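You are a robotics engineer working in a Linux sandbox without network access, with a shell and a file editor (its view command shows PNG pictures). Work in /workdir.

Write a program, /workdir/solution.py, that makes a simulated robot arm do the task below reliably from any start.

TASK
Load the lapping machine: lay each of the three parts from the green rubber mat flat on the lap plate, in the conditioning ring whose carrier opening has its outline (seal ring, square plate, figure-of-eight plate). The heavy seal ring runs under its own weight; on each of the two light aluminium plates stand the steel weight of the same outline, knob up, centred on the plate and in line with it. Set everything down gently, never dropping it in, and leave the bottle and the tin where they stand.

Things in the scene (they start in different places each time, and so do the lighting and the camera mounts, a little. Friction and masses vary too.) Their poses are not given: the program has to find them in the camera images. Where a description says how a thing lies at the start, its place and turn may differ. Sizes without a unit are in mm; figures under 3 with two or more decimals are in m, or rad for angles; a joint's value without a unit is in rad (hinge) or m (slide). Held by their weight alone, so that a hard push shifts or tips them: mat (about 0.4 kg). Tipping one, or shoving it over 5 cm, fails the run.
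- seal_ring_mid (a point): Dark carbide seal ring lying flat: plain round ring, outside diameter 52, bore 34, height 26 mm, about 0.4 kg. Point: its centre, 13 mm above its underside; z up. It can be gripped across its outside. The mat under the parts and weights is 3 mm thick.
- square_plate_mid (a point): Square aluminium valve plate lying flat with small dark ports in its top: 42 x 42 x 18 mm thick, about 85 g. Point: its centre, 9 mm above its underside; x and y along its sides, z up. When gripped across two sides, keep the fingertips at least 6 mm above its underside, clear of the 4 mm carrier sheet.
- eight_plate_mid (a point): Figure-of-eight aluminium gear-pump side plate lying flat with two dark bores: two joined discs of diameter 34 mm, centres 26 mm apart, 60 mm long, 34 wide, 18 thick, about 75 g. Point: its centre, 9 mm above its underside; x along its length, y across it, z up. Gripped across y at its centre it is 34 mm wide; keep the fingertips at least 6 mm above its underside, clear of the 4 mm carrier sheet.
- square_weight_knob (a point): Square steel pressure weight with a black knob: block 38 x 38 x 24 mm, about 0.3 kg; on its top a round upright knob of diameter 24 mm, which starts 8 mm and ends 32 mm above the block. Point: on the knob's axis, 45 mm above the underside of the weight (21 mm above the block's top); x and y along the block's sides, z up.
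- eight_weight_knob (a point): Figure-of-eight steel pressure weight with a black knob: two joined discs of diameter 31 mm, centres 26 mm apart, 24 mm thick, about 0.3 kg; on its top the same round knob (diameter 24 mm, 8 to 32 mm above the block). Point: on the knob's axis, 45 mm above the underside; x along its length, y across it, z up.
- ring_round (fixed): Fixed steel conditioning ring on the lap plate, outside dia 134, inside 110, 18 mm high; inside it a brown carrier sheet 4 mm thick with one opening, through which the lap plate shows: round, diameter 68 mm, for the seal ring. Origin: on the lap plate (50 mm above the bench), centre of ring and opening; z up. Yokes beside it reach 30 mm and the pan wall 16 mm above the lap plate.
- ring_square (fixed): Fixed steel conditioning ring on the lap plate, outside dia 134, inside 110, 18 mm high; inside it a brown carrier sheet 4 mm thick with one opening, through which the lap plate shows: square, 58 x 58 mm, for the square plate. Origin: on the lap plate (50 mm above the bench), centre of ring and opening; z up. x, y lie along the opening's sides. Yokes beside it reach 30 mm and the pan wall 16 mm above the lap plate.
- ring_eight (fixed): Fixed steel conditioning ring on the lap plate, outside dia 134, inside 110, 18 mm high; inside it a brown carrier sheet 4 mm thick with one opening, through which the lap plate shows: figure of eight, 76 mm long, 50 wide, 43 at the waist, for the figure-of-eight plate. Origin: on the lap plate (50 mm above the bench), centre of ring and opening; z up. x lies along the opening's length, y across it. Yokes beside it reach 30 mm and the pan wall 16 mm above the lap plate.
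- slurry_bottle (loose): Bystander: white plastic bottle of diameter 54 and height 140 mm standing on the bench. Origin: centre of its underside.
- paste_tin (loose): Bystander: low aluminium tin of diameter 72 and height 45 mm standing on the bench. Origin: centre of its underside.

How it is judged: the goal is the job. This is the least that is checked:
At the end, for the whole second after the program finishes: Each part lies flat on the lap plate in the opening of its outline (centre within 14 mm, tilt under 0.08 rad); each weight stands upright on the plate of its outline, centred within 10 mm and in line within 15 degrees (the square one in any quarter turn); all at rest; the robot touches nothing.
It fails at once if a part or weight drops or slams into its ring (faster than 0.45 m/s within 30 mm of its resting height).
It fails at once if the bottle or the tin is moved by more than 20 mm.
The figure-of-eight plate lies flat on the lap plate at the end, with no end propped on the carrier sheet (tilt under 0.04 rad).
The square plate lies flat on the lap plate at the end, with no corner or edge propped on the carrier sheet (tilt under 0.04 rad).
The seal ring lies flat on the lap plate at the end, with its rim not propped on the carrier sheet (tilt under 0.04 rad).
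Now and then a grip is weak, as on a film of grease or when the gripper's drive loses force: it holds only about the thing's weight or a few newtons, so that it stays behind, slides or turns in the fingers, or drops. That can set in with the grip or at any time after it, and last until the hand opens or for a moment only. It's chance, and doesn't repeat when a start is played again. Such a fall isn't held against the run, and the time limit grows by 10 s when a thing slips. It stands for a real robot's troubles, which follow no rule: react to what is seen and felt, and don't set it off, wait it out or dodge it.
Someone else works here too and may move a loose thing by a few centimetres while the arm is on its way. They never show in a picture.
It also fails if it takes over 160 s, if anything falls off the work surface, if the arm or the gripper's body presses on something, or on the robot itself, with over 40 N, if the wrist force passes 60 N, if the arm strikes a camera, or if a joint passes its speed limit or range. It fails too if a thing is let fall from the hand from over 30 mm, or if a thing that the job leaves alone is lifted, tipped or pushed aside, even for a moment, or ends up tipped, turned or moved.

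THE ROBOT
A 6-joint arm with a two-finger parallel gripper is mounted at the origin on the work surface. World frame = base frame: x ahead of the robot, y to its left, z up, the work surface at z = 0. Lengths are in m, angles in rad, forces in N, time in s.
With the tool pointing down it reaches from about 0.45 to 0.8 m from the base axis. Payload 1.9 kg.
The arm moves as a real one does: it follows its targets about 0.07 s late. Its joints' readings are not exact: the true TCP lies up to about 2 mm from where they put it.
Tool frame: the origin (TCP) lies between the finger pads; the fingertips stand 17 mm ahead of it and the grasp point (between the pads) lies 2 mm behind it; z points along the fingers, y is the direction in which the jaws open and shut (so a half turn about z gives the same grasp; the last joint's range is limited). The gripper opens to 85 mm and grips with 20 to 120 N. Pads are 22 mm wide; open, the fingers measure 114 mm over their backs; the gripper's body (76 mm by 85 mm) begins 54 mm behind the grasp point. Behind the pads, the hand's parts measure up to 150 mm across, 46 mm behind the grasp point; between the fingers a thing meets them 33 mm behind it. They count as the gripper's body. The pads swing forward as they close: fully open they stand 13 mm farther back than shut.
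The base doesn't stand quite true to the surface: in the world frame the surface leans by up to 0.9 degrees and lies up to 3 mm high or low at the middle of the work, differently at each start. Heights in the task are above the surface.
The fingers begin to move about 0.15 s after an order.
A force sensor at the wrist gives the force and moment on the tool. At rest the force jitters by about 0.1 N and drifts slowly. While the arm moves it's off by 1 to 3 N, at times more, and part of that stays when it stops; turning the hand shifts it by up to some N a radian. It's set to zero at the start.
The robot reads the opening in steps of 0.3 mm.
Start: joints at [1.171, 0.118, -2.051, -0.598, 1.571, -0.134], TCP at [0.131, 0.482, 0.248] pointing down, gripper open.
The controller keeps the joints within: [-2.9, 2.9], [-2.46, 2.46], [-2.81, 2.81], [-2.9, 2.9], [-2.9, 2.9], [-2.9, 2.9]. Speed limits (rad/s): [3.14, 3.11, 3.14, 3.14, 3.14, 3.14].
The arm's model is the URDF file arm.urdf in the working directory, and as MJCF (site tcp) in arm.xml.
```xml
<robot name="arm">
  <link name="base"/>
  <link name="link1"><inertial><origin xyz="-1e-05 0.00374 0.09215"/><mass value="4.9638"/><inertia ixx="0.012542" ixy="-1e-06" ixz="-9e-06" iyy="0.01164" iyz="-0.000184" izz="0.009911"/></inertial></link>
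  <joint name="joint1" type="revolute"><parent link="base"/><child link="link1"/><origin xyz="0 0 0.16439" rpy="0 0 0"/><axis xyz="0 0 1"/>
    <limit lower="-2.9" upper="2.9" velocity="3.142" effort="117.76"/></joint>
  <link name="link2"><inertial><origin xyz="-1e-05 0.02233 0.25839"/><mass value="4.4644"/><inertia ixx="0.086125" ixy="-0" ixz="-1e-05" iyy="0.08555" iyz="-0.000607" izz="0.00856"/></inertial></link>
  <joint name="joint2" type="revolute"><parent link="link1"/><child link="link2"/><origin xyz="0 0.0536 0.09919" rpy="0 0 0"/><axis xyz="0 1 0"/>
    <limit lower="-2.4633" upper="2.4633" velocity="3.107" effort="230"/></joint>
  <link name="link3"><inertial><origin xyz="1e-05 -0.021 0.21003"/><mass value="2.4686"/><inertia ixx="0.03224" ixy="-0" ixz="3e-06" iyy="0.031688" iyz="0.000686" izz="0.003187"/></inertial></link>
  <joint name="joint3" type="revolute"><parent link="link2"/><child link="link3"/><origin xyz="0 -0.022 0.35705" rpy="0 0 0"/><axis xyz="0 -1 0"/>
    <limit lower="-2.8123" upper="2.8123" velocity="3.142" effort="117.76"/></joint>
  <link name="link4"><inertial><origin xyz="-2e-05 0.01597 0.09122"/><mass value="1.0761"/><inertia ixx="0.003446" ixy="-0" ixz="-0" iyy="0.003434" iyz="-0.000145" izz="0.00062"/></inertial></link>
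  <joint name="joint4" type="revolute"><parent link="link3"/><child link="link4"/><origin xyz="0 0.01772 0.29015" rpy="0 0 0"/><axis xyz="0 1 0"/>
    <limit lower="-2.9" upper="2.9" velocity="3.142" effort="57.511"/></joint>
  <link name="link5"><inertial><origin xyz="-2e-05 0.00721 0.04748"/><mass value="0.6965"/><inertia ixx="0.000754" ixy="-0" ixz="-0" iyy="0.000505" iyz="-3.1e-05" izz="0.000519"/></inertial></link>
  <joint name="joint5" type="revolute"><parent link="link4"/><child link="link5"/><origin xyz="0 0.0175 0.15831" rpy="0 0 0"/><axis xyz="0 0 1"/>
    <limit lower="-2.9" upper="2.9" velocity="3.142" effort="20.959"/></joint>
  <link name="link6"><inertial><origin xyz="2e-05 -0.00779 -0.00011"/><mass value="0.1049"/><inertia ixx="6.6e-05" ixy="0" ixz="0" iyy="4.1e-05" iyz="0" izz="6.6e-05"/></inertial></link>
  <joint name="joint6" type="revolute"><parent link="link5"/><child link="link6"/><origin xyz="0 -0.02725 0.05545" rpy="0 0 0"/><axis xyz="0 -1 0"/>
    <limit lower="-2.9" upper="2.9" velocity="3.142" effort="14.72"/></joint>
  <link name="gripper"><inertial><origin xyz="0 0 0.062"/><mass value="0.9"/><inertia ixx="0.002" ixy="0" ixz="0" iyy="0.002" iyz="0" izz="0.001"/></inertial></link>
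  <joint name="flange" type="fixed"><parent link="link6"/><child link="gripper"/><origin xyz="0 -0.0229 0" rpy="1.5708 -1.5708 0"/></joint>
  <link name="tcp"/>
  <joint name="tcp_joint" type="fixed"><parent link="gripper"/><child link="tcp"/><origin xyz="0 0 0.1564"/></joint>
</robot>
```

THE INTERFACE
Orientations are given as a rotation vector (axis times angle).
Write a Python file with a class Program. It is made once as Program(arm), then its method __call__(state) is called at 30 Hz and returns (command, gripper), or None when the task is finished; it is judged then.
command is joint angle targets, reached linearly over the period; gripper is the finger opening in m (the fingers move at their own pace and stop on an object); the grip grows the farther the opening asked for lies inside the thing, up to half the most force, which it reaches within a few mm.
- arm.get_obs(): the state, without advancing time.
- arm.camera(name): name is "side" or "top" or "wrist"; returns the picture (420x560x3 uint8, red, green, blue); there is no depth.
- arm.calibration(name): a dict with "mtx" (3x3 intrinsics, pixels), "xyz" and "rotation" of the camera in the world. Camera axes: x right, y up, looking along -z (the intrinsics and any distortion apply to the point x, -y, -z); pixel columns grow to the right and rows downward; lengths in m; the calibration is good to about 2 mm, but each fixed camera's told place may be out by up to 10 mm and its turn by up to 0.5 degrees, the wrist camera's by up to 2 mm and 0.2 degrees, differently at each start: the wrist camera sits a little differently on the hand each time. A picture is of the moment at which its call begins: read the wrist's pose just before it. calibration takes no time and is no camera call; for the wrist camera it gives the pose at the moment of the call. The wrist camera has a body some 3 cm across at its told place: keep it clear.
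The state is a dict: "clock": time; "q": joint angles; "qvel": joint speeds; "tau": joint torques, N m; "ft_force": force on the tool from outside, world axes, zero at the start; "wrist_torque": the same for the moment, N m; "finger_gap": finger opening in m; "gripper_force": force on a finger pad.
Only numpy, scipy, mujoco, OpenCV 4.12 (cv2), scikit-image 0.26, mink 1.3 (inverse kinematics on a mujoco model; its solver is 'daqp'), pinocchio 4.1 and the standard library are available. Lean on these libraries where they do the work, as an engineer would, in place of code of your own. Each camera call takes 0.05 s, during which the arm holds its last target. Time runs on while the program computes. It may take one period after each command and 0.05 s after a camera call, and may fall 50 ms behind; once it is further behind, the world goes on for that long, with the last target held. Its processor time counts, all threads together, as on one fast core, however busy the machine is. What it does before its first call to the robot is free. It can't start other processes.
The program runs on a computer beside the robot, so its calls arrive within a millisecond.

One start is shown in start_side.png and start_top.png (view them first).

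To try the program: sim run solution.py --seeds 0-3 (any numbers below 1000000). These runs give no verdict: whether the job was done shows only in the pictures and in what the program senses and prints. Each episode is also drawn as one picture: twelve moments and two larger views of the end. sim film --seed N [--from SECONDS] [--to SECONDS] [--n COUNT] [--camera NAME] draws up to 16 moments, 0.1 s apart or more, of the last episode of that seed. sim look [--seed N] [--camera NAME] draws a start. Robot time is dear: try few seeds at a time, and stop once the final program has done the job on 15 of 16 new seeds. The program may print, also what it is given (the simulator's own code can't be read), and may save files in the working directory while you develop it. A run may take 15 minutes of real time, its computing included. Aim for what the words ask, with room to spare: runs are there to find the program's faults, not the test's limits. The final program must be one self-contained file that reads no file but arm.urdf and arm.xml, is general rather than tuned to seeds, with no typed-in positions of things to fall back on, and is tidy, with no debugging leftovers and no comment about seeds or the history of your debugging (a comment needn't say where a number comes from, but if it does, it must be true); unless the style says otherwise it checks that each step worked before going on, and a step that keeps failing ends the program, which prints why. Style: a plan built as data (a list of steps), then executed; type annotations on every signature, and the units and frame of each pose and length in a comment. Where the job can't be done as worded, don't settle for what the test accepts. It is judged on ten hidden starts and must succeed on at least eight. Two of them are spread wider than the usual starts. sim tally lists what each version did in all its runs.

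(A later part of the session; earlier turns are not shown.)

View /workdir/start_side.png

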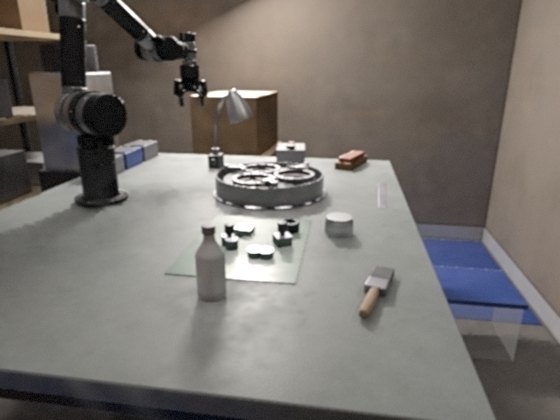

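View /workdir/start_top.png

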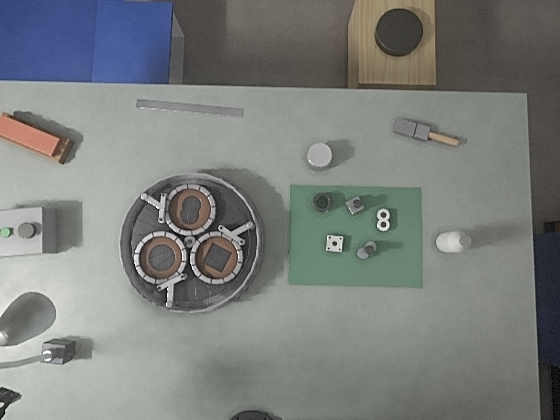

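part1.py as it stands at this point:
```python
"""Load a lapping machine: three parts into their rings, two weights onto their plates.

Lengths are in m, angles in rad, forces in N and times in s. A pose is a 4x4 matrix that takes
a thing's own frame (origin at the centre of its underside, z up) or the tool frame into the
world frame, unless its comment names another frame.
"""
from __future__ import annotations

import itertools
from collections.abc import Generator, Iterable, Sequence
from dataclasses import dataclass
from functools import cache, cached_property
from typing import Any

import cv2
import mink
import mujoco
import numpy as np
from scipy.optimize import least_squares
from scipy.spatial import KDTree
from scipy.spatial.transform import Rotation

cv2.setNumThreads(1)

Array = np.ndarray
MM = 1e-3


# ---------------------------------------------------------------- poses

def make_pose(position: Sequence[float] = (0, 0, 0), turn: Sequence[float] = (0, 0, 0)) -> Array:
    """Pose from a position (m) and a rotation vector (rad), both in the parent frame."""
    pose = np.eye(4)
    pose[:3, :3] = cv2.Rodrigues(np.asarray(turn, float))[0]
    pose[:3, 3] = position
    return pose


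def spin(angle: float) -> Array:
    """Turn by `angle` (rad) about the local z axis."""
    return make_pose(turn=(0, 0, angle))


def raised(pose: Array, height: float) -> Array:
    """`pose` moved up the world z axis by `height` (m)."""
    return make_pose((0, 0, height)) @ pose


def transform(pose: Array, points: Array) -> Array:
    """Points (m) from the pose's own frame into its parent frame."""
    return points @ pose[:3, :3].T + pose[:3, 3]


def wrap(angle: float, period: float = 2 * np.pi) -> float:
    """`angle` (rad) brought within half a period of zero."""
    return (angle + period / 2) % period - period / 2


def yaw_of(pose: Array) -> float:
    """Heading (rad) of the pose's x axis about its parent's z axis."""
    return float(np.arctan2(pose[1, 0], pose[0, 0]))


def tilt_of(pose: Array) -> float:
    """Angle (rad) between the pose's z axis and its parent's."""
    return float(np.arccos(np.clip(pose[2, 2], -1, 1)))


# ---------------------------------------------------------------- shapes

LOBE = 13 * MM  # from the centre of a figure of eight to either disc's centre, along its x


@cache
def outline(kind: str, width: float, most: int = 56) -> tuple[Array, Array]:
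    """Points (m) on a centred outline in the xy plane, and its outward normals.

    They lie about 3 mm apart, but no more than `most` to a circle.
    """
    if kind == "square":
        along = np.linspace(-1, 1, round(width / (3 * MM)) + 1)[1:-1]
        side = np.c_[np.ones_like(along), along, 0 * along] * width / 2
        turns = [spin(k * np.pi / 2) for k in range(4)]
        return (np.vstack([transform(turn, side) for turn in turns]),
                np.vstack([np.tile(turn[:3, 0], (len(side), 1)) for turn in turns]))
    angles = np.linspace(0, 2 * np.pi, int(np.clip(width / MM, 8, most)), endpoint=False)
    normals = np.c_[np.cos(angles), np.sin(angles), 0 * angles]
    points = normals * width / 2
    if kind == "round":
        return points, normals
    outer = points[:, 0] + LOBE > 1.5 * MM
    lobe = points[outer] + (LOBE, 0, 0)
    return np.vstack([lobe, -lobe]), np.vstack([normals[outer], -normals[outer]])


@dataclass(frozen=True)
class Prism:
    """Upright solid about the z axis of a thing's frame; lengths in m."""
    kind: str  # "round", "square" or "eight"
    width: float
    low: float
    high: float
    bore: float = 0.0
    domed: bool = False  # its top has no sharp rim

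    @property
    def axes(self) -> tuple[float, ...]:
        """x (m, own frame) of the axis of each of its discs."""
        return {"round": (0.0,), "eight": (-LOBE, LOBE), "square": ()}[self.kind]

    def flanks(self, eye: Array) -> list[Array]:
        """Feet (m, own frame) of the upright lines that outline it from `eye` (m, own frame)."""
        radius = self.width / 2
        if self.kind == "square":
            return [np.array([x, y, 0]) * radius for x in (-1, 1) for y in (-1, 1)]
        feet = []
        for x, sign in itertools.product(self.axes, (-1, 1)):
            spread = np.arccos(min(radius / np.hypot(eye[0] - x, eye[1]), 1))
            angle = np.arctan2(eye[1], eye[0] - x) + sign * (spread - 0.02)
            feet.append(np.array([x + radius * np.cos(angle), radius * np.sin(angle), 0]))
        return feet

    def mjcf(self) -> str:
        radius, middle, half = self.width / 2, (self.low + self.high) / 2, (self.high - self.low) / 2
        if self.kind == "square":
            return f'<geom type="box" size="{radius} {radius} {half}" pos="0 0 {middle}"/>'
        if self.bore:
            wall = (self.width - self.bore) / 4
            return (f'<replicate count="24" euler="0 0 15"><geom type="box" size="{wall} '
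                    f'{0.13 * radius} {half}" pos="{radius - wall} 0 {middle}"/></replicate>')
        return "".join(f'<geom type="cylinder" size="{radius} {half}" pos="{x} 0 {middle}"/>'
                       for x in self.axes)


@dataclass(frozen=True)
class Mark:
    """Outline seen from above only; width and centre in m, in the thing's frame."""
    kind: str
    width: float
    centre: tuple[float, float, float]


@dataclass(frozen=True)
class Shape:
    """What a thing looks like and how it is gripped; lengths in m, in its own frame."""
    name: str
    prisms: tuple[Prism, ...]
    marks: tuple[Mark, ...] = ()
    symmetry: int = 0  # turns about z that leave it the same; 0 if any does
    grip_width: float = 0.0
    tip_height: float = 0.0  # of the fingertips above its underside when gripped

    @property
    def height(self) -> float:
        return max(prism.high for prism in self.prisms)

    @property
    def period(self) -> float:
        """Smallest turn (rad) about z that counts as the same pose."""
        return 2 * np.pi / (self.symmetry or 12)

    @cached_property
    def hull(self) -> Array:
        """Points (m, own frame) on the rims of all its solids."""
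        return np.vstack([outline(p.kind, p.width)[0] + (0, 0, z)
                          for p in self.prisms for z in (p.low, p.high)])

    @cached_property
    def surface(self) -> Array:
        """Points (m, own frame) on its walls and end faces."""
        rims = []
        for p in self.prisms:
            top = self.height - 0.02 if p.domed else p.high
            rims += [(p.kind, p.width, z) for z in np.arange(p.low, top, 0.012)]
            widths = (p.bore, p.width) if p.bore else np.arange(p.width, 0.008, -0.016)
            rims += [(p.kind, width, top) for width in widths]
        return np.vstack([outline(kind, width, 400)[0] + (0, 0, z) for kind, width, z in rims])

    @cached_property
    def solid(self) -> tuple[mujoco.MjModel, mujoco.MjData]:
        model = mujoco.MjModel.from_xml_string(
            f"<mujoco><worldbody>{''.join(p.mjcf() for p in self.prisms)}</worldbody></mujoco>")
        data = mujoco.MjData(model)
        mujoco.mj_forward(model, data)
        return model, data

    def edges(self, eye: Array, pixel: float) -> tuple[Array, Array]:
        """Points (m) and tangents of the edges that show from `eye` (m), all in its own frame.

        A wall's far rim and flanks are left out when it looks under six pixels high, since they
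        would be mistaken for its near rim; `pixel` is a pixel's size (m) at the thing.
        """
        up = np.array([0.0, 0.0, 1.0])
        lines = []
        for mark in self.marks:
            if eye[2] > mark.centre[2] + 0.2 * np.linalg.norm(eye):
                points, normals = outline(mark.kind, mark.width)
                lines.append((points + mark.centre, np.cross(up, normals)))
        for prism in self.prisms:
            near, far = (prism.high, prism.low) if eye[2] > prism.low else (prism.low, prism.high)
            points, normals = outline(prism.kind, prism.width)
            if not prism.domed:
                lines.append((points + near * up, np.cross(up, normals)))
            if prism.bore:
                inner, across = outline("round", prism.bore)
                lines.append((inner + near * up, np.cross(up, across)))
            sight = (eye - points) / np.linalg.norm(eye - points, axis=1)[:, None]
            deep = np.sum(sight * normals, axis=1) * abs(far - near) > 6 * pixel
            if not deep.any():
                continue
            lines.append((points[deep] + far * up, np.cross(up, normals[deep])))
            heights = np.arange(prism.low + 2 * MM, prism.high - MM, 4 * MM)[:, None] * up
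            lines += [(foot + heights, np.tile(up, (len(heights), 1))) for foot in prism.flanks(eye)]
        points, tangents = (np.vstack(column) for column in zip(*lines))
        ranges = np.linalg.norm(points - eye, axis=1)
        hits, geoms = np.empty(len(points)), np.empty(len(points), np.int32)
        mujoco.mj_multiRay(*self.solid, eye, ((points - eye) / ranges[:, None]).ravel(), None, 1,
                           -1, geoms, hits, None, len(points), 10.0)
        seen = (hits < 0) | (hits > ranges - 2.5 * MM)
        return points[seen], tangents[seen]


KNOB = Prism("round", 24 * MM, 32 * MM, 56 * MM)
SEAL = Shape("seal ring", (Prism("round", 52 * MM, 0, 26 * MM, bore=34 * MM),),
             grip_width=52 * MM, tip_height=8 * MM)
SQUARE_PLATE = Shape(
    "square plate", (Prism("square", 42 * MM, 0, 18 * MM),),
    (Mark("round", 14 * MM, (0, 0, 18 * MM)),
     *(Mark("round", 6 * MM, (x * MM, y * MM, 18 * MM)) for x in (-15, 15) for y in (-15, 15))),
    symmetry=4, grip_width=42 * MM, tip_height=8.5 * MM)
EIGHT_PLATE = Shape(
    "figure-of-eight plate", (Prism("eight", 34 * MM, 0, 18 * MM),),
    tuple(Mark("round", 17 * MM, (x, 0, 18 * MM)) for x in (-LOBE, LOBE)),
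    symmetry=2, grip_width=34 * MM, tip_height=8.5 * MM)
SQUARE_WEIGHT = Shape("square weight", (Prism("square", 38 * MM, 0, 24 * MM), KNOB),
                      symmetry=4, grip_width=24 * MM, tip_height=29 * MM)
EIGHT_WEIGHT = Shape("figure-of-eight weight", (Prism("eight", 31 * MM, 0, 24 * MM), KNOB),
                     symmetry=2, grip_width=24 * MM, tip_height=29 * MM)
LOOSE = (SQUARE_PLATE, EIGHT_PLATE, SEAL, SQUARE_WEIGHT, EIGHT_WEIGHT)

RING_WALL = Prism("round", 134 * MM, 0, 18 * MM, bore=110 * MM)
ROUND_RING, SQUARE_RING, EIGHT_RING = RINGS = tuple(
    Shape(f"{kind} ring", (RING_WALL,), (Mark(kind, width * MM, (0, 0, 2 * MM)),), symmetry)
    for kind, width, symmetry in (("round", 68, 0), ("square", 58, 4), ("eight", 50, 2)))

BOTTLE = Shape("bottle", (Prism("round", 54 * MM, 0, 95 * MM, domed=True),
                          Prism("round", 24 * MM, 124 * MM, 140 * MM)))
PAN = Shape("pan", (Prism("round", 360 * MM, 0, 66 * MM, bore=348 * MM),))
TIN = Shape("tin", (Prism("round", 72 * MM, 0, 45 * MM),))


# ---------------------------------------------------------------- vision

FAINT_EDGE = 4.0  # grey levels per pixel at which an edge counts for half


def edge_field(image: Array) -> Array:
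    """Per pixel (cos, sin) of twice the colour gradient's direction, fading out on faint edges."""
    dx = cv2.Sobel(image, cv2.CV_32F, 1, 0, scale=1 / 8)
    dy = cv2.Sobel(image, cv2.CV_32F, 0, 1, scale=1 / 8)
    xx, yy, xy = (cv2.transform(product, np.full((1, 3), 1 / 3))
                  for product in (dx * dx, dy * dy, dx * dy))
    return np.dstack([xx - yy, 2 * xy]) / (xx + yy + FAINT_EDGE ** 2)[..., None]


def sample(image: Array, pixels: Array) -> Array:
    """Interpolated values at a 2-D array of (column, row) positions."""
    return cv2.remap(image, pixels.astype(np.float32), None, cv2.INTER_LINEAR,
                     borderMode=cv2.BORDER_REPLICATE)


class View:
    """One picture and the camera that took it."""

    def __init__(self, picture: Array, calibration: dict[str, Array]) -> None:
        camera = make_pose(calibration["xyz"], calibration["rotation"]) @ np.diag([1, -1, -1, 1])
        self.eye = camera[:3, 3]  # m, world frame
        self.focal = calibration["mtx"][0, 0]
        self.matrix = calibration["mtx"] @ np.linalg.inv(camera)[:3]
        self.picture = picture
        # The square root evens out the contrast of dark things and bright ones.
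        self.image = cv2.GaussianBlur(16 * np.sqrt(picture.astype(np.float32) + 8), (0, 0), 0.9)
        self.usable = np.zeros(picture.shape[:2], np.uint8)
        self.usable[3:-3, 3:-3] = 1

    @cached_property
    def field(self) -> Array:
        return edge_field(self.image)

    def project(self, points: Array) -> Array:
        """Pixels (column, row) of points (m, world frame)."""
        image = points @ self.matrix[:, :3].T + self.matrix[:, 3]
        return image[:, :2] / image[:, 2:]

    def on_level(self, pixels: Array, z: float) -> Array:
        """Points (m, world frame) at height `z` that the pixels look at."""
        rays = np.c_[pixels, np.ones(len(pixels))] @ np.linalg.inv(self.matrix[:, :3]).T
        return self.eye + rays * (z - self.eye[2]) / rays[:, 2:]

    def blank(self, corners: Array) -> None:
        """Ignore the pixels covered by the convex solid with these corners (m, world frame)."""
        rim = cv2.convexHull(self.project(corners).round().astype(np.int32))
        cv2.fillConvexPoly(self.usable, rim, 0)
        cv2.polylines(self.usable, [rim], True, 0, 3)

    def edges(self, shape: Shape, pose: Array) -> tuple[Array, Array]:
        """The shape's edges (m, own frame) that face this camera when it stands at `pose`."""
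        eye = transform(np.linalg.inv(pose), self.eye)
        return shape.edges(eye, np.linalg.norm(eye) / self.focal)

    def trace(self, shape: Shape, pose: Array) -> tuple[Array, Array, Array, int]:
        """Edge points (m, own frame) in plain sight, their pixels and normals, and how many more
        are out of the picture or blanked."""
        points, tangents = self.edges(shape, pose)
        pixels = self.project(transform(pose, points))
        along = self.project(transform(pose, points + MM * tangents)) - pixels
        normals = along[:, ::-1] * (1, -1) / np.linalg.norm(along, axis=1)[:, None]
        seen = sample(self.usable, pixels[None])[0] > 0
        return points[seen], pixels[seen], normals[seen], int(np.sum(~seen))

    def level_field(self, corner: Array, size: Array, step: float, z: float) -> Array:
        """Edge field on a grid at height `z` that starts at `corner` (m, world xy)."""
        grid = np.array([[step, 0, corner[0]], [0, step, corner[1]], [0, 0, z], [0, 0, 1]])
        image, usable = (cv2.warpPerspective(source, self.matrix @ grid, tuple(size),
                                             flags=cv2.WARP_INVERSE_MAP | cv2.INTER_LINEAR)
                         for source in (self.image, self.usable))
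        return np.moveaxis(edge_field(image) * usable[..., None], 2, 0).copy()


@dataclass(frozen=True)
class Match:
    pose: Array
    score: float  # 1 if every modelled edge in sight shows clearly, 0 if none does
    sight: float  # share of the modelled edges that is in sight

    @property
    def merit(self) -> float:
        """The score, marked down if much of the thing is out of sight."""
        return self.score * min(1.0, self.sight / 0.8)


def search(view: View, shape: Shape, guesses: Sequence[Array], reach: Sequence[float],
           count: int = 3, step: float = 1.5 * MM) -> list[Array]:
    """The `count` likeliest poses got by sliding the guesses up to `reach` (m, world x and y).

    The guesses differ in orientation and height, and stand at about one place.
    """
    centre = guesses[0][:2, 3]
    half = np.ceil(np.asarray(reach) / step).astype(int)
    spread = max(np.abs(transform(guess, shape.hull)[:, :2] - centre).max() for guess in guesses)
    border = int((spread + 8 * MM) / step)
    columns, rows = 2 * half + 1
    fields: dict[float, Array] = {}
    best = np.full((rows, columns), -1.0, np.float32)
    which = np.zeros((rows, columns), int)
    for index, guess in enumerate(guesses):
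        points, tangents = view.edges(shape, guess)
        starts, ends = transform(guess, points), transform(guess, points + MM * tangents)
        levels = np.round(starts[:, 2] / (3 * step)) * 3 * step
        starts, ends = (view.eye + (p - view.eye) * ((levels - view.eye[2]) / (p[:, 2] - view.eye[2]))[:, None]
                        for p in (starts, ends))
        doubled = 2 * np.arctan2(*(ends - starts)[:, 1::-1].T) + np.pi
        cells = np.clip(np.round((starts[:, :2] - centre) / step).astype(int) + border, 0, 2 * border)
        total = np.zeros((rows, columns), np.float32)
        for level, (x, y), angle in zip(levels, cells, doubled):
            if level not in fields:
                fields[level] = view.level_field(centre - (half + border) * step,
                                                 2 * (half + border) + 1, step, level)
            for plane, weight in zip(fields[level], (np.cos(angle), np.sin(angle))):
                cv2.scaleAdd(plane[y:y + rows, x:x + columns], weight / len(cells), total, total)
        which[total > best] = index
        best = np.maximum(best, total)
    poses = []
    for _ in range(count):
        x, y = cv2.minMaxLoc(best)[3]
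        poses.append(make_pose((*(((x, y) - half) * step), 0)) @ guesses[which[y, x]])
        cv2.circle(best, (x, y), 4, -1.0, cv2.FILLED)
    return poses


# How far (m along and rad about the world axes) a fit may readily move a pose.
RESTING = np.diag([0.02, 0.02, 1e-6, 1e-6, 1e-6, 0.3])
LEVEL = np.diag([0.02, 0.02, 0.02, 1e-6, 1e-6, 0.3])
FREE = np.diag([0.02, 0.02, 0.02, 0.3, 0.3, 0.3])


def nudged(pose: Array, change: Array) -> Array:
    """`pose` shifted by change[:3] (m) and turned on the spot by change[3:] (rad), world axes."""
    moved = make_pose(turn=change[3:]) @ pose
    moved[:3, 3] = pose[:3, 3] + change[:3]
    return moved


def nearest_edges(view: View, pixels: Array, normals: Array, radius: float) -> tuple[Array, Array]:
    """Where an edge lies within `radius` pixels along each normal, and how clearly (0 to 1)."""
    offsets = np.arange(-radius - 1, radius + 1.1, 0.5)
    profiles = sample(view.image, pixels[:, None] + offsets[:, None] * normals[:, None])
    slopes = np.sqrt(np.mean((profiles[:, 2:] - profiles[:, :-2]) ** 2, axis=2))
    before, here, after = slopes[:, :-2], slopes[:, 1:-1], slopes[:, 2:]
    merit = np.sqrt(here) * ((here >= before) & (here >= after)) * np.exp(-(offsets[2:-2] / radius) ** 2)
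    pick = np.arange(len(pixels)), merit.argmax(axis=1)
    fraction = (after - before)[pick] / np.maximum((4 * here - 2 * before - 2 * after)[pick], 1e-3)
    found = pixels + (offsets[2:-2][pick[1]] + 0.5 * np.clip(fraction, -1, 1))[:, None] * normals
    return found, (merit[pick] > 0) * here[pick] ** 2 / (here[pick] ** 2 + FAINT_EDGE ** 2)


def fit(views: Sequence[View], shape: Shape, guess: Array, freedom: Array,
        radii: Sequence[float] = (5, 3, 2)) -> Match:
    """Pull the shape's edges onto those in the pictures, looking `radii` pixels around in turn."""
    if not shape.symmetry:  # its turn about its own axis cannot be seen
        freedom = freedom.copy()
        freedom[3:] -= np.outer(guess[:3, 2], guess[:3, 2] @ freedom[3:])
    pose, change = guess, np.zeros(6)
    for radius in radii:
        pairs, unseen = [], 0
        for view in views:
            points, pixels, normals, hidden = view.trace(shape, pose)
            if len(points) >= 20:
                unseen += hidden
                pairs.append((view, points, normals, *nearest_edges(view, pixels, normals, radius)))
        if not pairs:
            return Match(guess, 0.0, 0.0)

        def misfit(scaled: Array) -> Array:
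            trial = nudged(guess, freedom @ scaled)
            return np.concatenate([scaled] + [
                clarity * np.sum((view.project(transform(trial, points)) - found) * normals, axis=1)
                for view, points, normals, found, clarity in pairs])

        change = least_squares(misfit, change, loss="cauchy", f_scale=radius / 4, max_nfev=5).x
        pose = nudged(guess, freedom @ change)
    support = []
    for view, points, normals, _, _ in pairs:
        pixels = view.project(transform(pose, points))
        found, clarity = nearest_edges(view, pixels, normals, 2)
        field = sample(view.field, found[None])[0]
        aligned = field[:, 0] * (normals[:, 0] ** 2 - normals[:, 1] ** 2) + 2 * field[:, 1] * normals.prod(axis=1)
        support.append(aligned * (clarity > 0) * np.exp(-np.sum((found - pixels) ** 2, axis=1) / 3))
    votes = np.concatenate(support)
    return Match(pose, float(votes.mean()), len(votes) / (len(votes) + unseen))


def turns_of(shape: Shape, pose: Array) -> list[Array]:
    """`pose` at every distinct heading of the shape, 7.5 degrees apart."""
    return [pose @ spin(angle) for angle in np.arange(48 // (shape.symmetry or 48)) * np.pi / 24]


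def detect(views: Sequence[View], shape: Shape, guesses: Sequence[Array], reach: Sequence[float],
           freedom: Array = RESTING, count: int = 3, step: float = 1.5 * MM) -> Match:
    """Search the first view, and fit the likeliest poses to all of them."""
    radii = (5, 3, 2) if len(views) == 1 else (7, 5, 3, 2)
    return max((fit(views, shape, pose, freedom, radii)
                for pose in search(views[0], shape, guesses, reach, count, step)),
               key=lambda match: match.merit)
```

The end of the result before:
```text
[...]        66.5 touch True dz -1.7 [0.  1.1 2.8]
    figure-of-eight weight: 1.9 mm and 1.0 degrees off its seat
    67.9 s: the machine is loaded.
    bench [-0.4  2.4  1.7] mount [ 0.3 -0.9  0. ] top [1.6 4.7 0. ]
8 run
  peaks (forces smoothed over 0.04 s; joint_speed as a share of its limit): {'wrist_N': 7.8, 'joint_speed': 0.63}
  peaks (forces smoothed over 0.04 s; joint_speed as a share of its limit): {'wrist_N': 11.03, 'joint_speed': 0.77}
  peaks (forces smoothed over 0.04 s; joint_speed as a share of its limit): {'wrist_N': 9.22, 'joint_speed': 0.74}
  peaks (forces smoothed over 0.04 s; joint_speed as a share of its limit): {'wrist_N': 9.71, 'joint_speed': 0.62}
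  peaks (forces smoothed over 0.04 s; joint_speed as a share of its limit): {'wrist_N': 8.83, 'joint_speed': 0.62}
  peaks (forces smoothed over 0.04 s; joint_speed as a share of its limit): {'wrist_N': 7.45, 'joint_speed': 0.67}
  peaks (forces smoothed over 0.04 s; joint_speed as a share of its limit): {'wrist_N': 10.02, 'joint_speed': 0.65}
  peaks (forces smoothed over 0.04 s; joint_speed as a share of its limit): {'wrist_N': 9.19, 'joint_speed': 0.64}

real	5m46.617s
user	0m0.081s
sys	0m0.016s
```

```bash
cd /workdir; awk '/^seed 1:/,/^seed 2:/' o1.txt | sed -n '/ 58\./,$p' | head -30;  awk '/^seed 2:/,/^seed 3:/' o1.txt | tail -22 | head -10; awk '/^seed 3:/,/^seed 4:/' o1.txt | grep "square plate"; awk '/^seed 4:/,/^seed 5:/' o1.txt | sed -n '/ 3[4-9]\./,/ 51\./p' | head -24; grep "held.*plate" o1.txt; grep grasp o1.txt | awk '{print $NF}' | sort -n | head -5
```

```text
       72.0 closed gap 22.2 F 58.7 [-0.5 -0.   3.2]
       72.5 held v37 figure-of-eight weight s=0.37 vis=0.55 [-1.7 -0.1  5.9] [-0.   1.5  1.5]
       75.8 held v38 figure-of-eight weight s=0.60 vis=0.58 [-0.6 -0.8  3.6] [0.  1.1 5. ]
       77.1 touch True dz 1.4 [-1.3 -0.3  2.8]
       78.4 track v39 figure-of-eight weight s=0.59 vis=1.00 [-0.3  0.  -0. ] [ 0.   0.  -2.6]
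    figure-of-eight weight: 0.3 mm and 2.6 degrees off its seat
    78.4 s: the machine is loaded.
    bench [-0.6  0.7  0.4] mount [0.5 0.7 0. ] top [  7.  -16.5   0. ]
seed 2: ran (50.28 s, 1.36 s of it while the program computed)
       36.8 track v17 figure-of-eight plate s=0.76 vis=1.00 [-1.4  1.6 -0. ] [ 0.  -0.  -0.4]
       37.9 track v18 figure-of-eight plate s=0.56 vis=1.00 [-0.2 -0.  -0. ] [ 0.  -0.   0.3]
    38.7 s: load figure-of-eight plate -> eight ring, attempt 1: the figure-of-eight plate is not where it was
       38.7 grasp figure-of-eight plate cost 1.34 open 52 room 25.0
       39.4 track v19 figure-of-eight plate s=0.77 vis=1.00 [ 0. -0. -0.] [ 0. -0. -0.]
       40.5 track v20 figure-of-eight plate s=0.57 vis=1.00 [-0.3  0.1 -0. ] [ 0.  -0.  -0.1]
    41.3 s: load figure-of-eight plate -> eight ring, attempt 2: the figure-of-eight plate is not where it was
       41.3 grasp figure-of-eight plate cost 1.34 open 52 room 25.0
       41.9 track v21 figure-of-eight plate s=0.77 vis=1.00 [ 0. -0. -0.] [ 0.  -0.   0.1]
       43.1 track v22 figure-of-eight plate s=0.58 vis=1.00 [-0.2  0.1 -0. ] [ 0. -0. -0.]
       15.9 track v7 square plate s=0.73 vis=0.85 [-0.1  0.  -0. ] [-0. -0.  0.]
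       24.4 grasp square plate cost 0.84 open 60 room 25.0
       26.5 track v12 square plate s=0.67 vis=1.00 [-1.6 -0.9 -0. ] [ 0.  -0.  -0.3]
       27.6 track v13 square plate s=0.59 vis=1.00 [-0.3 -0.  -0. ] [ 0.  -0.  -0.2]
       29.3 held v14 square plate s=0.65 vis=0.80 [-0.3 -0.2  2. ] [0.  1.4 0.5]
       32.4 held v15 square plate s=0.11 vis=0.77 [ 0.3 -0.2 -0.5] [ 0.  -0.5 -0.7]
       34.6 track v16 square plate s=0.76 vis=1.00 [ 1.7  1.4 -0. ] [ 0.  -0.  -0.3]
    square plate: 2.2 mm and 0.3 degrees off its seat
       34.7 track v16 square plate s=0.78 vis=1.00 [ 1.4  0.6 -0. ] [ 0.  -0.  -0.1]
    square plate: 1.6 mm and 0.1 degrees off its seat
       34.7 grasp figure-of-eight plate cost 3.21 open 46 room 2.1
       37.4 track v17 square weight s=0.54 vis=1.00 [ 1.9 -0.  -0. ] [ 0.  -0.   0.2]
       37.4 track v17 figure-of-eight plate s=0.91 vis=1.00 [ 1.8  0.9 -0. ] [ 0.  -0.   0.1]
       38.5 track v18 square weight s=0.46 vis=0.75 [ 0.1  0.5 -0. ] [-0.  -0.   0.7]
       38.5 track v18 figure-of-eight plate s=0.74 vis=1.00 [-0.2  0.5  0. ] [ 0.  -0.   0.1]
    40.0 s: load figure-of-eight plate -> eight ring, attempt 1: the hand ran into something
       40.0 grasp figure-of-eight plate cost 3.06 open 46 room 2.1
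       40.7 track v19 square weight s=0.52 vis=1.00 [ 1.2 -0.5 -0. ] [ 0.  -0.  -0.6]
       40.7 track v19 figure-of-eight plate s=0.91 vis=1.00 [ 0.2 -0.5 -0. ] [ 0.  0. -0.]
       41.8 track v20 square weight s=0.50 vis=0.78 [ 0.1  0.5 -0. ] [-0.  -0.   0.2]
       41.8 track v20 figure-of-eight plate s=0.75 vis=1.00 [-0.3  0.5  0. ] [ 0.  -0.  -0.1]
       43.0 closed gap 32.4 F 62.7 [ 0.9  0.8 -0.6]
       43.5 held v21 figure-of-eight plate s=0.73 vis=0.77 [ 0.9 -0.4 -1.4] [ 0.   0.1 -0.1]
       47.9 held v22 figure-of-eight plate s=0.81 vis=0.75 [ 1.6 -0.4 -2.4] [0.  0.2 0. ]
       49.5 touch True dz -3.6 [-3.4 -0.1  7.8]
       50.9 track v23 figure-of-eight plate s=0.90 vis=1.00 [ 2.6 -0.3 -0. ] [-0. -0. -0.]
    figure-of-eight plate: 2.7 mm and 0.0 degrees off its seat
       50.9 grasp square weight cost 0.37 open 42 room 25.0
       54.0 track v24 square weight s=0.52 vis=1.00 [-2.1  0.2 -0. ] [-0.  -0.  -0.5]
       54.9 track v25 square weight s=0.51 vis=1.00 [-0.2 -0.1 -0. ] [-0.  -0.   0.2]
       56.8 closed gap 22.2 F 58.9 [-0.   1.5  2.2]
       57.2 held v26 square weight s=0.52 vis=0.54 [-2.  -0.2  6.6] [-0.   1.8  0.5]
       28.9 held v14 square plate s=0.63 vis=0.79 [ 0.3 -0.3 -0.4] [0.  0.  0.1]
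       31.2 held v15 square plate s=0.72 vis=0.78 [ 0.7 -0.4 -1.1] [0.  0.2 0. ]
       39.2 held v19 figure-of-eight plate s=0.67 vis=0.77 [-1.9 -0.4  1.4] [ 0.  -2.5 -0.4]
       43.0 held v20 figure-of-eight plate s=0.72 vis=0.76 [ 0.2 -0.3 -1.1] [ 0.  -0.6  0.1]
       28.7 held v14 square plate s=0.77 vis=0.81 [-2.4 -1.1  3.7] [-0.  -0.  -0.3]
       31.6 held v15 square plate s=0.83 vis=0.81 [-2.2 -1.1  3.2] [ 0.  -0.6 -0.3]
       29.3 held v14 square plate s=0.65 vis=0.80 [-0.3 -0.2  2. ] [0.  1.4 0.5]
       32.4 held v15 square plate s=0.11 vis=0.77 [ 0.3 -0.2 -0.5] [ 0.  -0.5 -0.7]
       40.4 held v19 figure-of-eight plate s=0.65 vis=0.76 [ 1.  -0.3 -1.2] [ 0.   1.5 -0.2]
       44.0 held v20 figure-of-eight plate s=0.77 vis=0.75 [ 1.7 -0.4 -2.1] [ 0.   1.6 -0.1]
       29.2 held v14 square plate s=0.73 vis=0.80 [-0.8 -0.2  2.5] [-0.   1.2 -0. ]
       31.9 held v15 square plate s=0.79 vis=0.79 [-0.3 -0.3  1.3] [-0.   0.9 -0. ]
       43.5 held v21 figure-of-eight plate s=0.73 vis=0.77 [ 0.9 -0.4 -1.4] [ 0.   0.1 -0.1]
       47.9 held v22 figure-of-eight plate s=0.81 vis=0.75 [ 1.6 -0.4 -2.4] [0.  0.2 0. ]
       29.5 held v14 square plate s=0.60 vis=0.81 [-1.5 -0.8  2.7] [ 0.   0.8 -0.1]
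       32.3 held v15 square plate s=0.81 vis=0.81 [-1.3 -0.8  2.4] [-0.   0.9 -0. ]
       39.6 held v19 figure-of-eight plate s=0.70 vis=0.79 [-0.9 -0.9  1.6] [ 0.  -0.3  0.8]
       42.0 held v20 figure-of-eight plate s=0.79 vis=0.78 [-0.6 -1.   1.1] [0.  0.  0.5]
       30.0 held v14 square plate s=0.77 vis=0.80 [ 0.9 -0.1 -1.3] [-0.  -0.8  0. ]
       33.5 held v15 square plate s=0.77 vis=0.80 [ 1.4 -0.2 -2. ] [ 0.   0.1 -0. ]
       40.9 held v19 figure-of-eight plate s=0.72 vis=0.75 [ 0.3 -0.3 -1.2] [-0.  -0.1 -0.3]
       43.6 held v20 figure-of-eight plate s=0.78 vis=0.74 [ 0.3 -0.3 -1.3] [ 0.  -0.1  0.2]
       30.3 held v14 square plate s=0.75 vis=0.81 [-0.9 -0.4  2.2] [-0.   0.8  0.1]
       35.0 held v15 square plate s=0.84 vis=0.80 [-0.7 -0.4  1.7] [ 0.   0.5 -0.1]
       44.1 held v19 figure-of-eight plate s=0.76 vis=0.78 [-1.3 -0.6  1.7] [ 0.  -0.9 -0.1]
       48.2 held v20 figure-of-eight plate s=0.77 vis=0.76 [ 0.  -0.6  0.1] [0. 0. 0.]
       29.7 held v14 square plate s=0.84 vis=0.80 [-0.6 -1.3  0.6] [-0.   0.3  0.3]
       32.4 held v15 square plate s=0.81 vis=0.81 [-0.2 -1.2  0.2] [-0.   0.5 -0. ]
       40.0 held v19 figure-of-eight plate s=0.71 vis=0.75 [-1.2 -1.3  1.5] [ 0.  -0.3  0.4]
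       43.0 held v20 figure-of-eight plate s=0.81 vis=0.75 [-0.7 -1.3  0.6] [-0.   0.3  0.1]
2.1
2.1
3.2
15.8
16.3
```

```bash
cd /workdir; grep -B4 -A6 "^    61.0 s" o1.txt; cat > ev2.py <<'E'
exec(open('off.py').read())
out=[];C={}
for a in sys.argv[1:]:
    tag,i=a.split(':');i=int(i)
    if tag not in C: C[tag]=load(tag)
    R,V=C[tag]
    it=[(SH[e[1]],e[3]) for e in R['ev'] if e[2]==i]
    im=draw(V[i],it,2)[200:780,270:850].copy()
    cv2.putText(im,f'{a} {V[i].t:.1f}',(5,20),0,.7,(0,255,255),2);out.append(im)
while len(out)%3: out.append(0*out[0])
cv2.imwrite('m.png',np.vstack([np.hstack(out[i:i+3]) for i in range(0,len(out),3)]))
E
python3 ev2.py 471514:27 471514:28 468132:18 465738:14 465738:15 469034:18 468786:24 468786:25 468786:30
```

View /workdir/m.png

```text
    square weight: 1.0 mm and 0.2 degrees off its seat
       57.4 grasp figure-of-eight weight cost 0.12 open 42 room 25.0
       59.2 track v27 figure-of-eight weight s=0.44 vis=1.00 [-1.4  0.3 -0. ] [-0.  -0.   0.7]
       60.2 track v28 figure-of-eight weight s=0.38 vis=1.00 [-0.5  0.8 -0. ] [-0.   0.   2.1]
    61.0 s: load figure-of-eight weight -> figure-of-eight plate, attempt 1: the figure-of-eight weight is not where it was
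       61.0 grasp figure-of-eight weight cost 0.09 open 42 room 25.0
       61.8 track v29 figure-of-eight weight s=0.45 vis=1.00 [ 0.   0.1 -0. ] [-0.  -0.   0.6]
       62.7 track v30 figure-of-eight weight s=0.37 vis=1.00 [-0.4  0.7 -0. ] [0.  0.  1.8]
    63.6 s: load figure-of-eight weight -> figure-of-eight plate, attempt 2: the figure-of-eight weight is not where it was
       63.6 grasp figure-of-eight weight cost 0.09 open 42 room 25.0
       64.3 track v31 figure-of-eight weight s=0.46 vis=1.00 [-0.1 -0.  -0. ] [ 0.  -0.   0.7]
```

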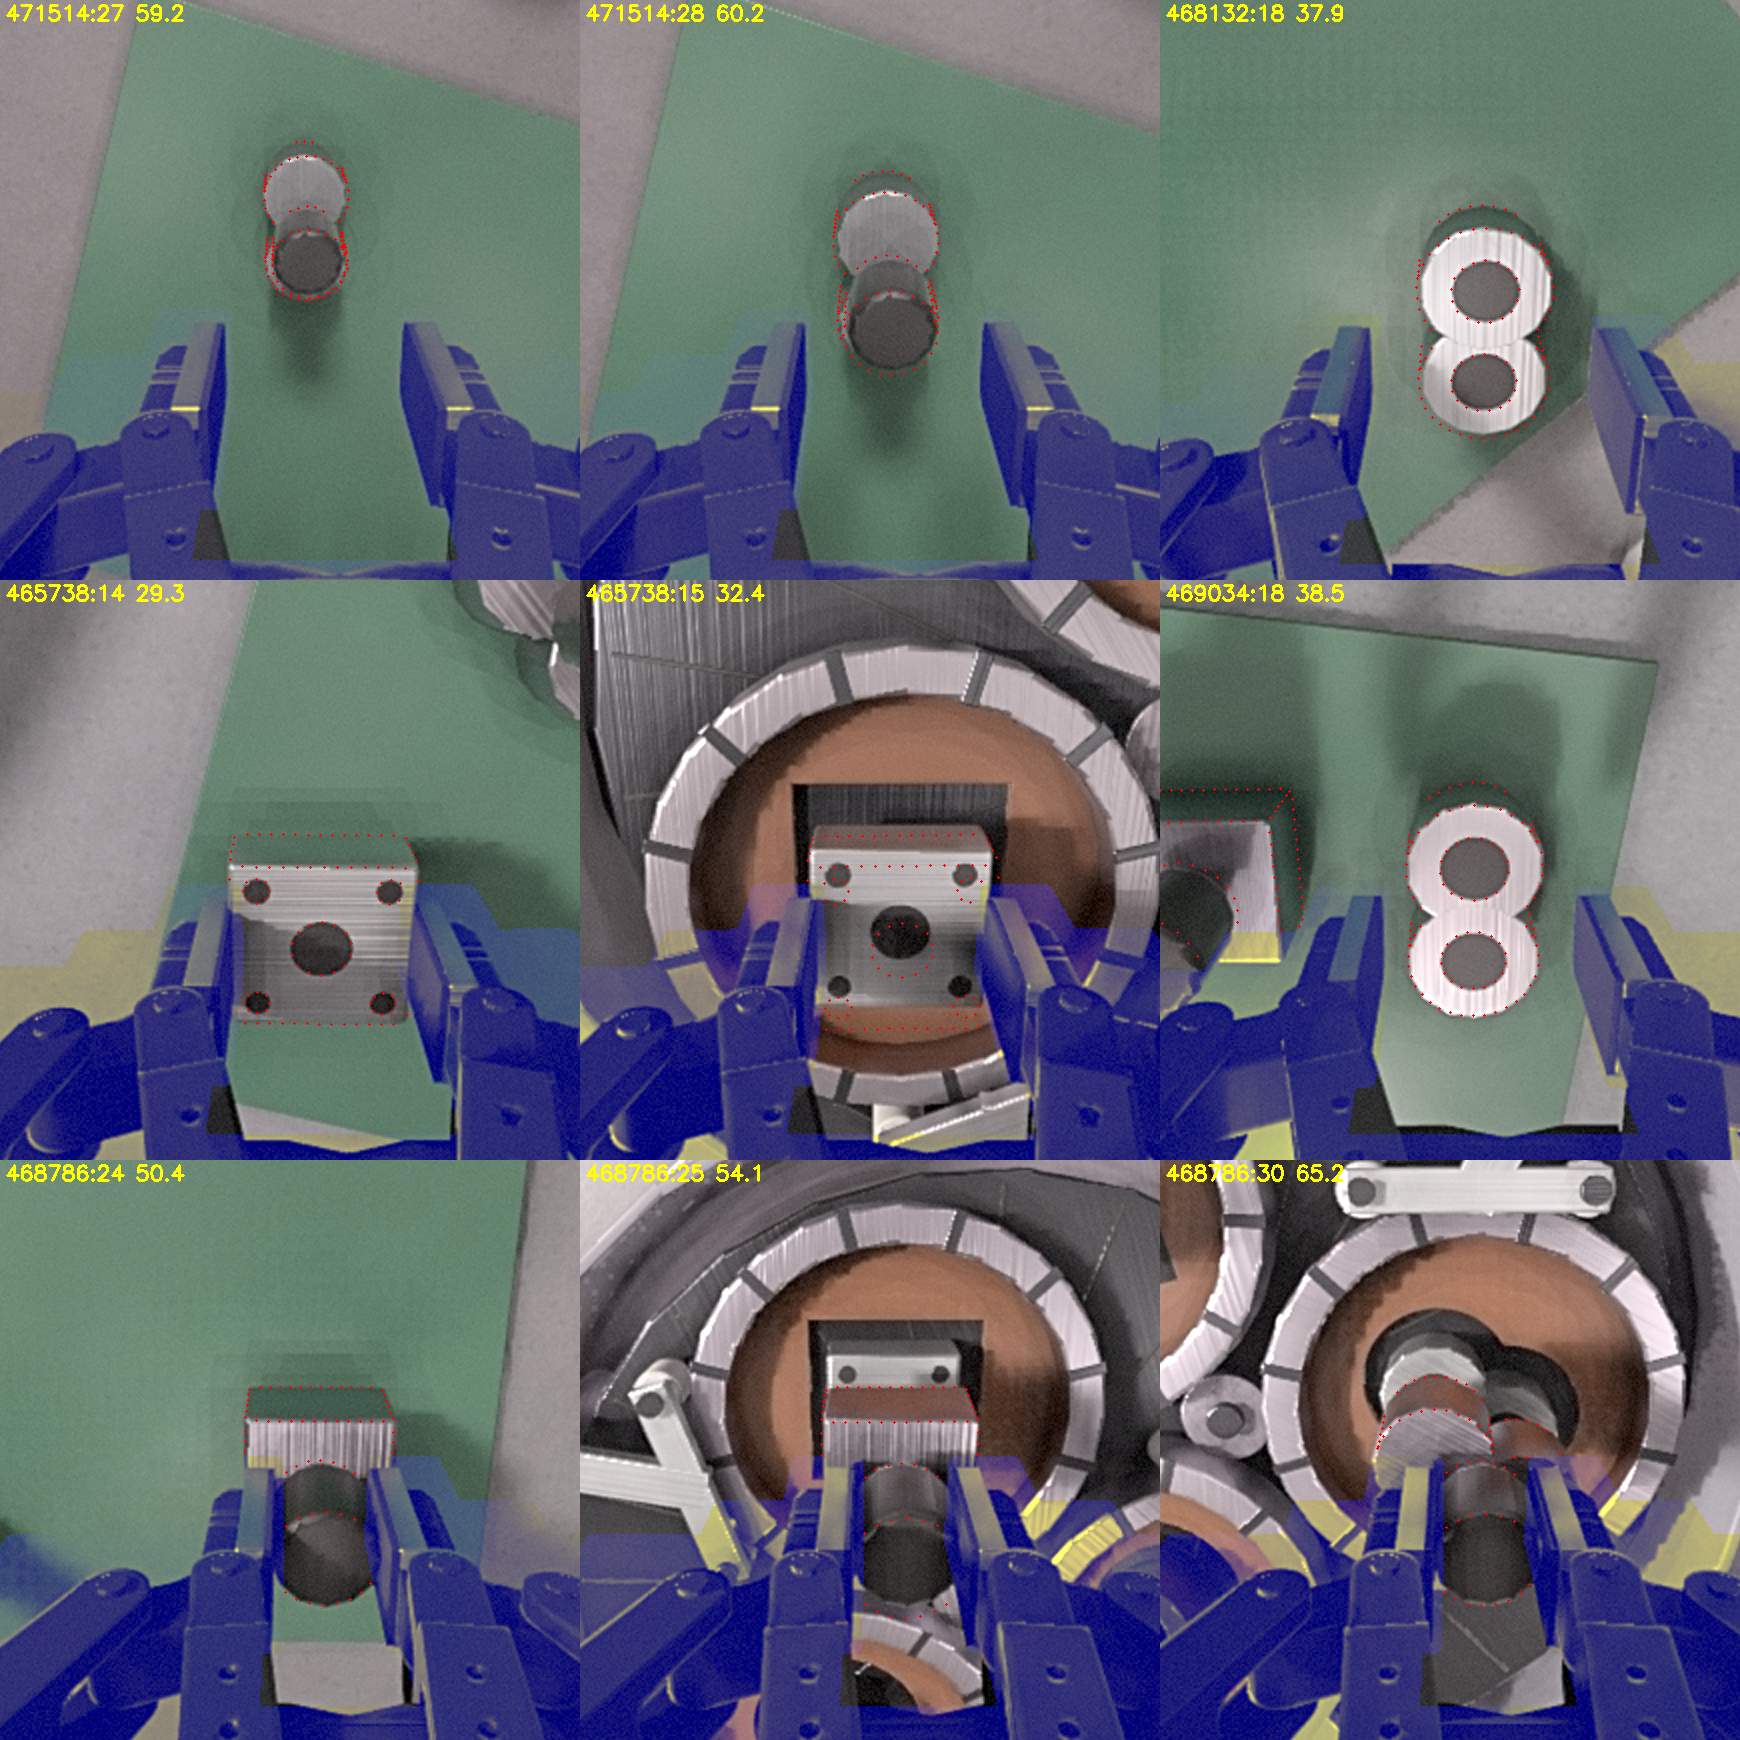

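```bash
cd /workdir; python3 - <<'E'
s=open('part1.py').read()
a=s.index("    def edges(self, eye");b=s.index("KNOB = ")
s=s[:a]+'''    def edges(self, eye: Array, pixel: float) -> Edges:
        """The edges that show from `eye` (m, own frame); `pixel` is a pixel's size (m) there.

        A wall's far rim and flanks are often faint, so they count for less, and not at all when
        the wall looks so low that they would be mistaken for its near rim.
        """
        up = np.array([0.0, 0.0, 1.0])
        lines = []

        def add(points: Array, tangents: Array, weight: float) -> None:
            lines.append((points, np.broadcast_to(tangents, points.shape), np.full(len(points), weight)))

        def add_rim(kind: str, width: float, centre: Sequence[float]) -> None:
            points, normals = outline(kind, width)
            add(points + centre, np.cross(up, normals), 1.0)

        for mark in self.marks:
            if eye[2] > mark.centre[2] + 0.2 * np.linalg.norm(eye):
                add_rim(mark.kind, mark.width, mark.centre)
        for prism in self.prisms:
            near, far = (prism.high, prism.low) if eye[2] > prism.low else (prism.low, prism.high)
            if not prism.domed:
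                add_rim(prism.kind, prism.width - 2 * prism.bevel, near * up)
            if prism.bore:
                add_rim("round", prism.bore + 2 * prism.bevel, near * up)
            points, normals = outline(prism.kind, prism.width)
            sight = (eye - points) / np.linalg.norm(eye - points, axis=1)[:, None]
            deep = np.sum(sight * normals, axis=1) * abs(far - near) > 6 * pixel
            if deep.any():
                weight = 1.0 if prism.domed else 0.4
                add(points[deep] + far * up, np.cross(up, normals[deep]), weight)
                for foot in prism.flanks(eye):
                    add(foot + np.arange(prism.low + 2 * MM, prism.high - MM, 4 * MM)[:, None] * up, up, weight)
        points, tangents, weights = (np.concatenate(column) for column in zip(*lines))
        ranges = np.linalg.norm(points - eye, axis=1)
        hits, geoms = np.empty(len(points)), np.empty(len(points), np.int32)
        mujoco.mj_multiRay(*self.solid, eye, ((points - eye) / ranges[:, None]).ravel(), None, 1,
                           -1, geoms, hits, None, len(points), 10.0)
        seen = (hits < 0) | (hits > ranges - 2.5 * MM)
        return Edges(points[seen], tangents[seen], weights[seen])


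'''+s[b:]
s=s.replace('''@dataclass(frozen=True)
class Shape:''','''class Edges(NamedTuple):
    """Points (m) on a thing's edges and the tangents there, in its own frame, and their weights."""
    points: Array
    tangents: Array
    weights: Array


@dataclass(frozen=True)
class Shape:''').replace("import Any","import Any, NamedTuple")
s=s.replace("    domed: bool","    bevel: float = 0.4 * MM  # by which its end faces look smaller\n    domed: bool")
a=s.index("    def edges(self, shape");b=s.index("    def level_field")
s=s[:a]+'''    def edges(self, shape: Shape, pose: Array) -> Edges:
        """The shape's edges that face this camera when it stands at `pose`."""
        eye = transform(np.linalg.inv(pose), self.eye)
        return shape.edges(eye, np.linalg.norm(eye) / self.focal)

    def trace(self, shape: Shape, pose: Array) -> Trace:
        points, tangents, weights = self.edges(shape, pose)
        pixels = self.project(transform(pose, points))
        along = self.project(transform(pose, points + MM * tangents)) - pixels
        normals = along[:, ::-1] * (1, -1) / np.linalg.norm(along, axis=1)[:, None]
        seen = sample(self.usable, pixels[None])[0] > 0
        return Trace(points[seen], pixels[seen], normals[seen], weights[seen], weights.sum())

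'''+s[b:]
s=s.replace('''class View:''','''class Trace(NamedTuple):
    """Those of a thing's edge points (m, own frame) that are in plain sight in one picture."""
    points: Array
    pixels: Array
    normals: Array  # in the picture
    weights: Array
    full_weight: float  # with those out of sight


class View:''')
s=s.replace("points, tangents = view.edges(shape, guess)","points, tangents, weights = view.edges(shape, guess)")
s=s.replace("for level, (x, y), angle in zip(levels, cells, doubled):","for level, (x, y), angle, share in zip(levels, cells, doubled, weights / weights.sum()):")
s=s.replace("weight / len(cells), total","weight * share, total")
a=s.index("def fit(");b=s.index("def turns_of")
s=s[:a]+'''def traces(views: Sequence[View], shape: Shape, pose: Array) -> list[tuple[View, Trace]]:
    """The shape's edges in each view that shows enough of them."""
    return [(view, trace) for view in views if len((trace := view.trace(shape, pose)).points) >= 20]


def rate(views: Sequence[View], shape: Shape, pose: Array) -> Match:
    """How well the pictures bear out that the shape stands at `pose`."""
    support = seen = full = 0.0
    for view, trace in traces(views, shape, pose):
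        slack = max(1.5, 0.9 * MM * view.focal / np.linalg.norm(view.eye - pose[:3, 3]))  # pixels
        found, clarity = nearest_edges(view, trace.pixels, trace.normals, 2)
        nx, ny = trace.normals.T
        aligned = np.sum(sample(view.field, found[None])[0] * np.c_[nx * nx - ny * ny, 2 * nx * ny], axis=1)
        close = np.exp(-np.sum((found - trace.pixels) ** 2, axis=1) / slack ** 2)
        support += np.sum(trace.weights * aligned * close * (clarity > 0))
        seen += trace.weights.sum()
        full += trace.full_weight
    return Match(pose, support / seen, seen / full) if seen else Match(pose, 0.0, 0.0)


def fit(views: Sequence[View], shape: Shape, guess: Array, freedom: Array,
        radii: Sequence[float] = (5, 3, 2)) -> Match:
    """Pull the shape's edges onto those in the pictures, looking `radii` pixels around in turn."""
    if not shape.symmetry:  # its turn about its own axis cannot be seen
        freedom = freedom.copy()
        freedom[3:] -= np.outer(guess[:3, 2], guess[:3, 2] @ freedom[3:])
    pose, change = guess, np.zeros(6)
    for radius in radii:
        pairs = [(view, trace, *nearest_edges(view, trace.pixels, trace.normals, radius))
                 for view, trace in traces(views, shape, pose)]

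        def misfit(scaled: Array) -> Array:
            trial = nudged(guess, freedom @ scaled)
            return np.concatenate([scaled] + [
                clarity * trace.weights
                * np.sum((view.project(transform(trial, trace.points)) - found) * trace.normals, axis=1)
                for view, trace, found, clarity in pairs])

        change = least_squares(misfit, change, loss="cauchy", f_scale=radius / 4, max_nfev=5).x
        pose = nudged(guess, freedom @ change)
    return rate(views, shape, pose)


'''+s[b:]
open('part1.py','w').write(s)
E
cat > t6.py <<'E'
exec(open('off.py').read())
import glob,dataclasses as dc
runs=[load(f[6:-3]) for f in sorted(glob.glob('d/run_*'))]
for name in [s.name for s in LOOSE]:
    s0=SH[name]
    ev=[(V[e[2]],e[3]) for R,V in runs for e in R['ev'] if e[0]=='track' and e[1]==name][::3]
    for k in range(len(s0.prisms)):
      o=[]
      for bv in (0,.3,.6,.9,1.2,1.5):
        pr=list(s0.prisms);pr[k]=dc.replace(pr[k],bevel=bv*MM);s=dc.replace(s0,prisms=tuple(pr))
        sc=[fit([v],s,p,RESTING).score for v,p in ev];o.append((round(float(np.mean(sc)),3),round(float(min(sc)),2)))
      print(name,k,o)
for R,V in runs:
    for e in R['ev']:
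        if e[0]=='track' and np.linalg.norm(e[3][:3,3]-e[4][:3,3])>.004: print(e[1],e[2],e[3][:3,3]-e[4][:3,3])
E
OMP_NUM_THREADS=1 python3 t6.py
```

```text
square plate 0 [(0.776, 0.62), (0.792, 0.7), (0.758, 0.72), (0.695, 0.65), (0.627, 0.58), (0.559, 0.5)]
figure-of-eight plate 0 [(0.809, 0.57), (0.842, 0.68), (0.81, 0.69), (0.728, 0.53), (0.635, 0.44), (0.552, 0.4)]
seal ring 0 [(0.489, 0.45), (0.548, 0.48), (0.565, 0.49), (0.555, 0.48), (0.515, 0.43), (0.476, 0.39)]
square weight 0 [(0.558, 0.39), (0.578, 0.46), (0.575, 0.51), (0.552, 0.46), (0.525, 0.43), (0.499, 0.41)]
square weight 1 [(0.549, 0.46), (0.573, 0.46), (0.593, 0.48), (0.602, 0.51), (0.597, 0.51), (0.598, 0.51)]
figure-of-eight weight 0 [(0.502, 0.4), (0.542, 0.47), (0.54, 0.47), (0.516, 0.45), (0.474, 0.38), (0.444, 0.35)]
figure-of-eight weight 1 [(0.509, 0.42), (0.539, 0.48), (0.553, 0.47), (0.554, 0.46), (0.546, 0.45), (0.542, 0.44)]
```

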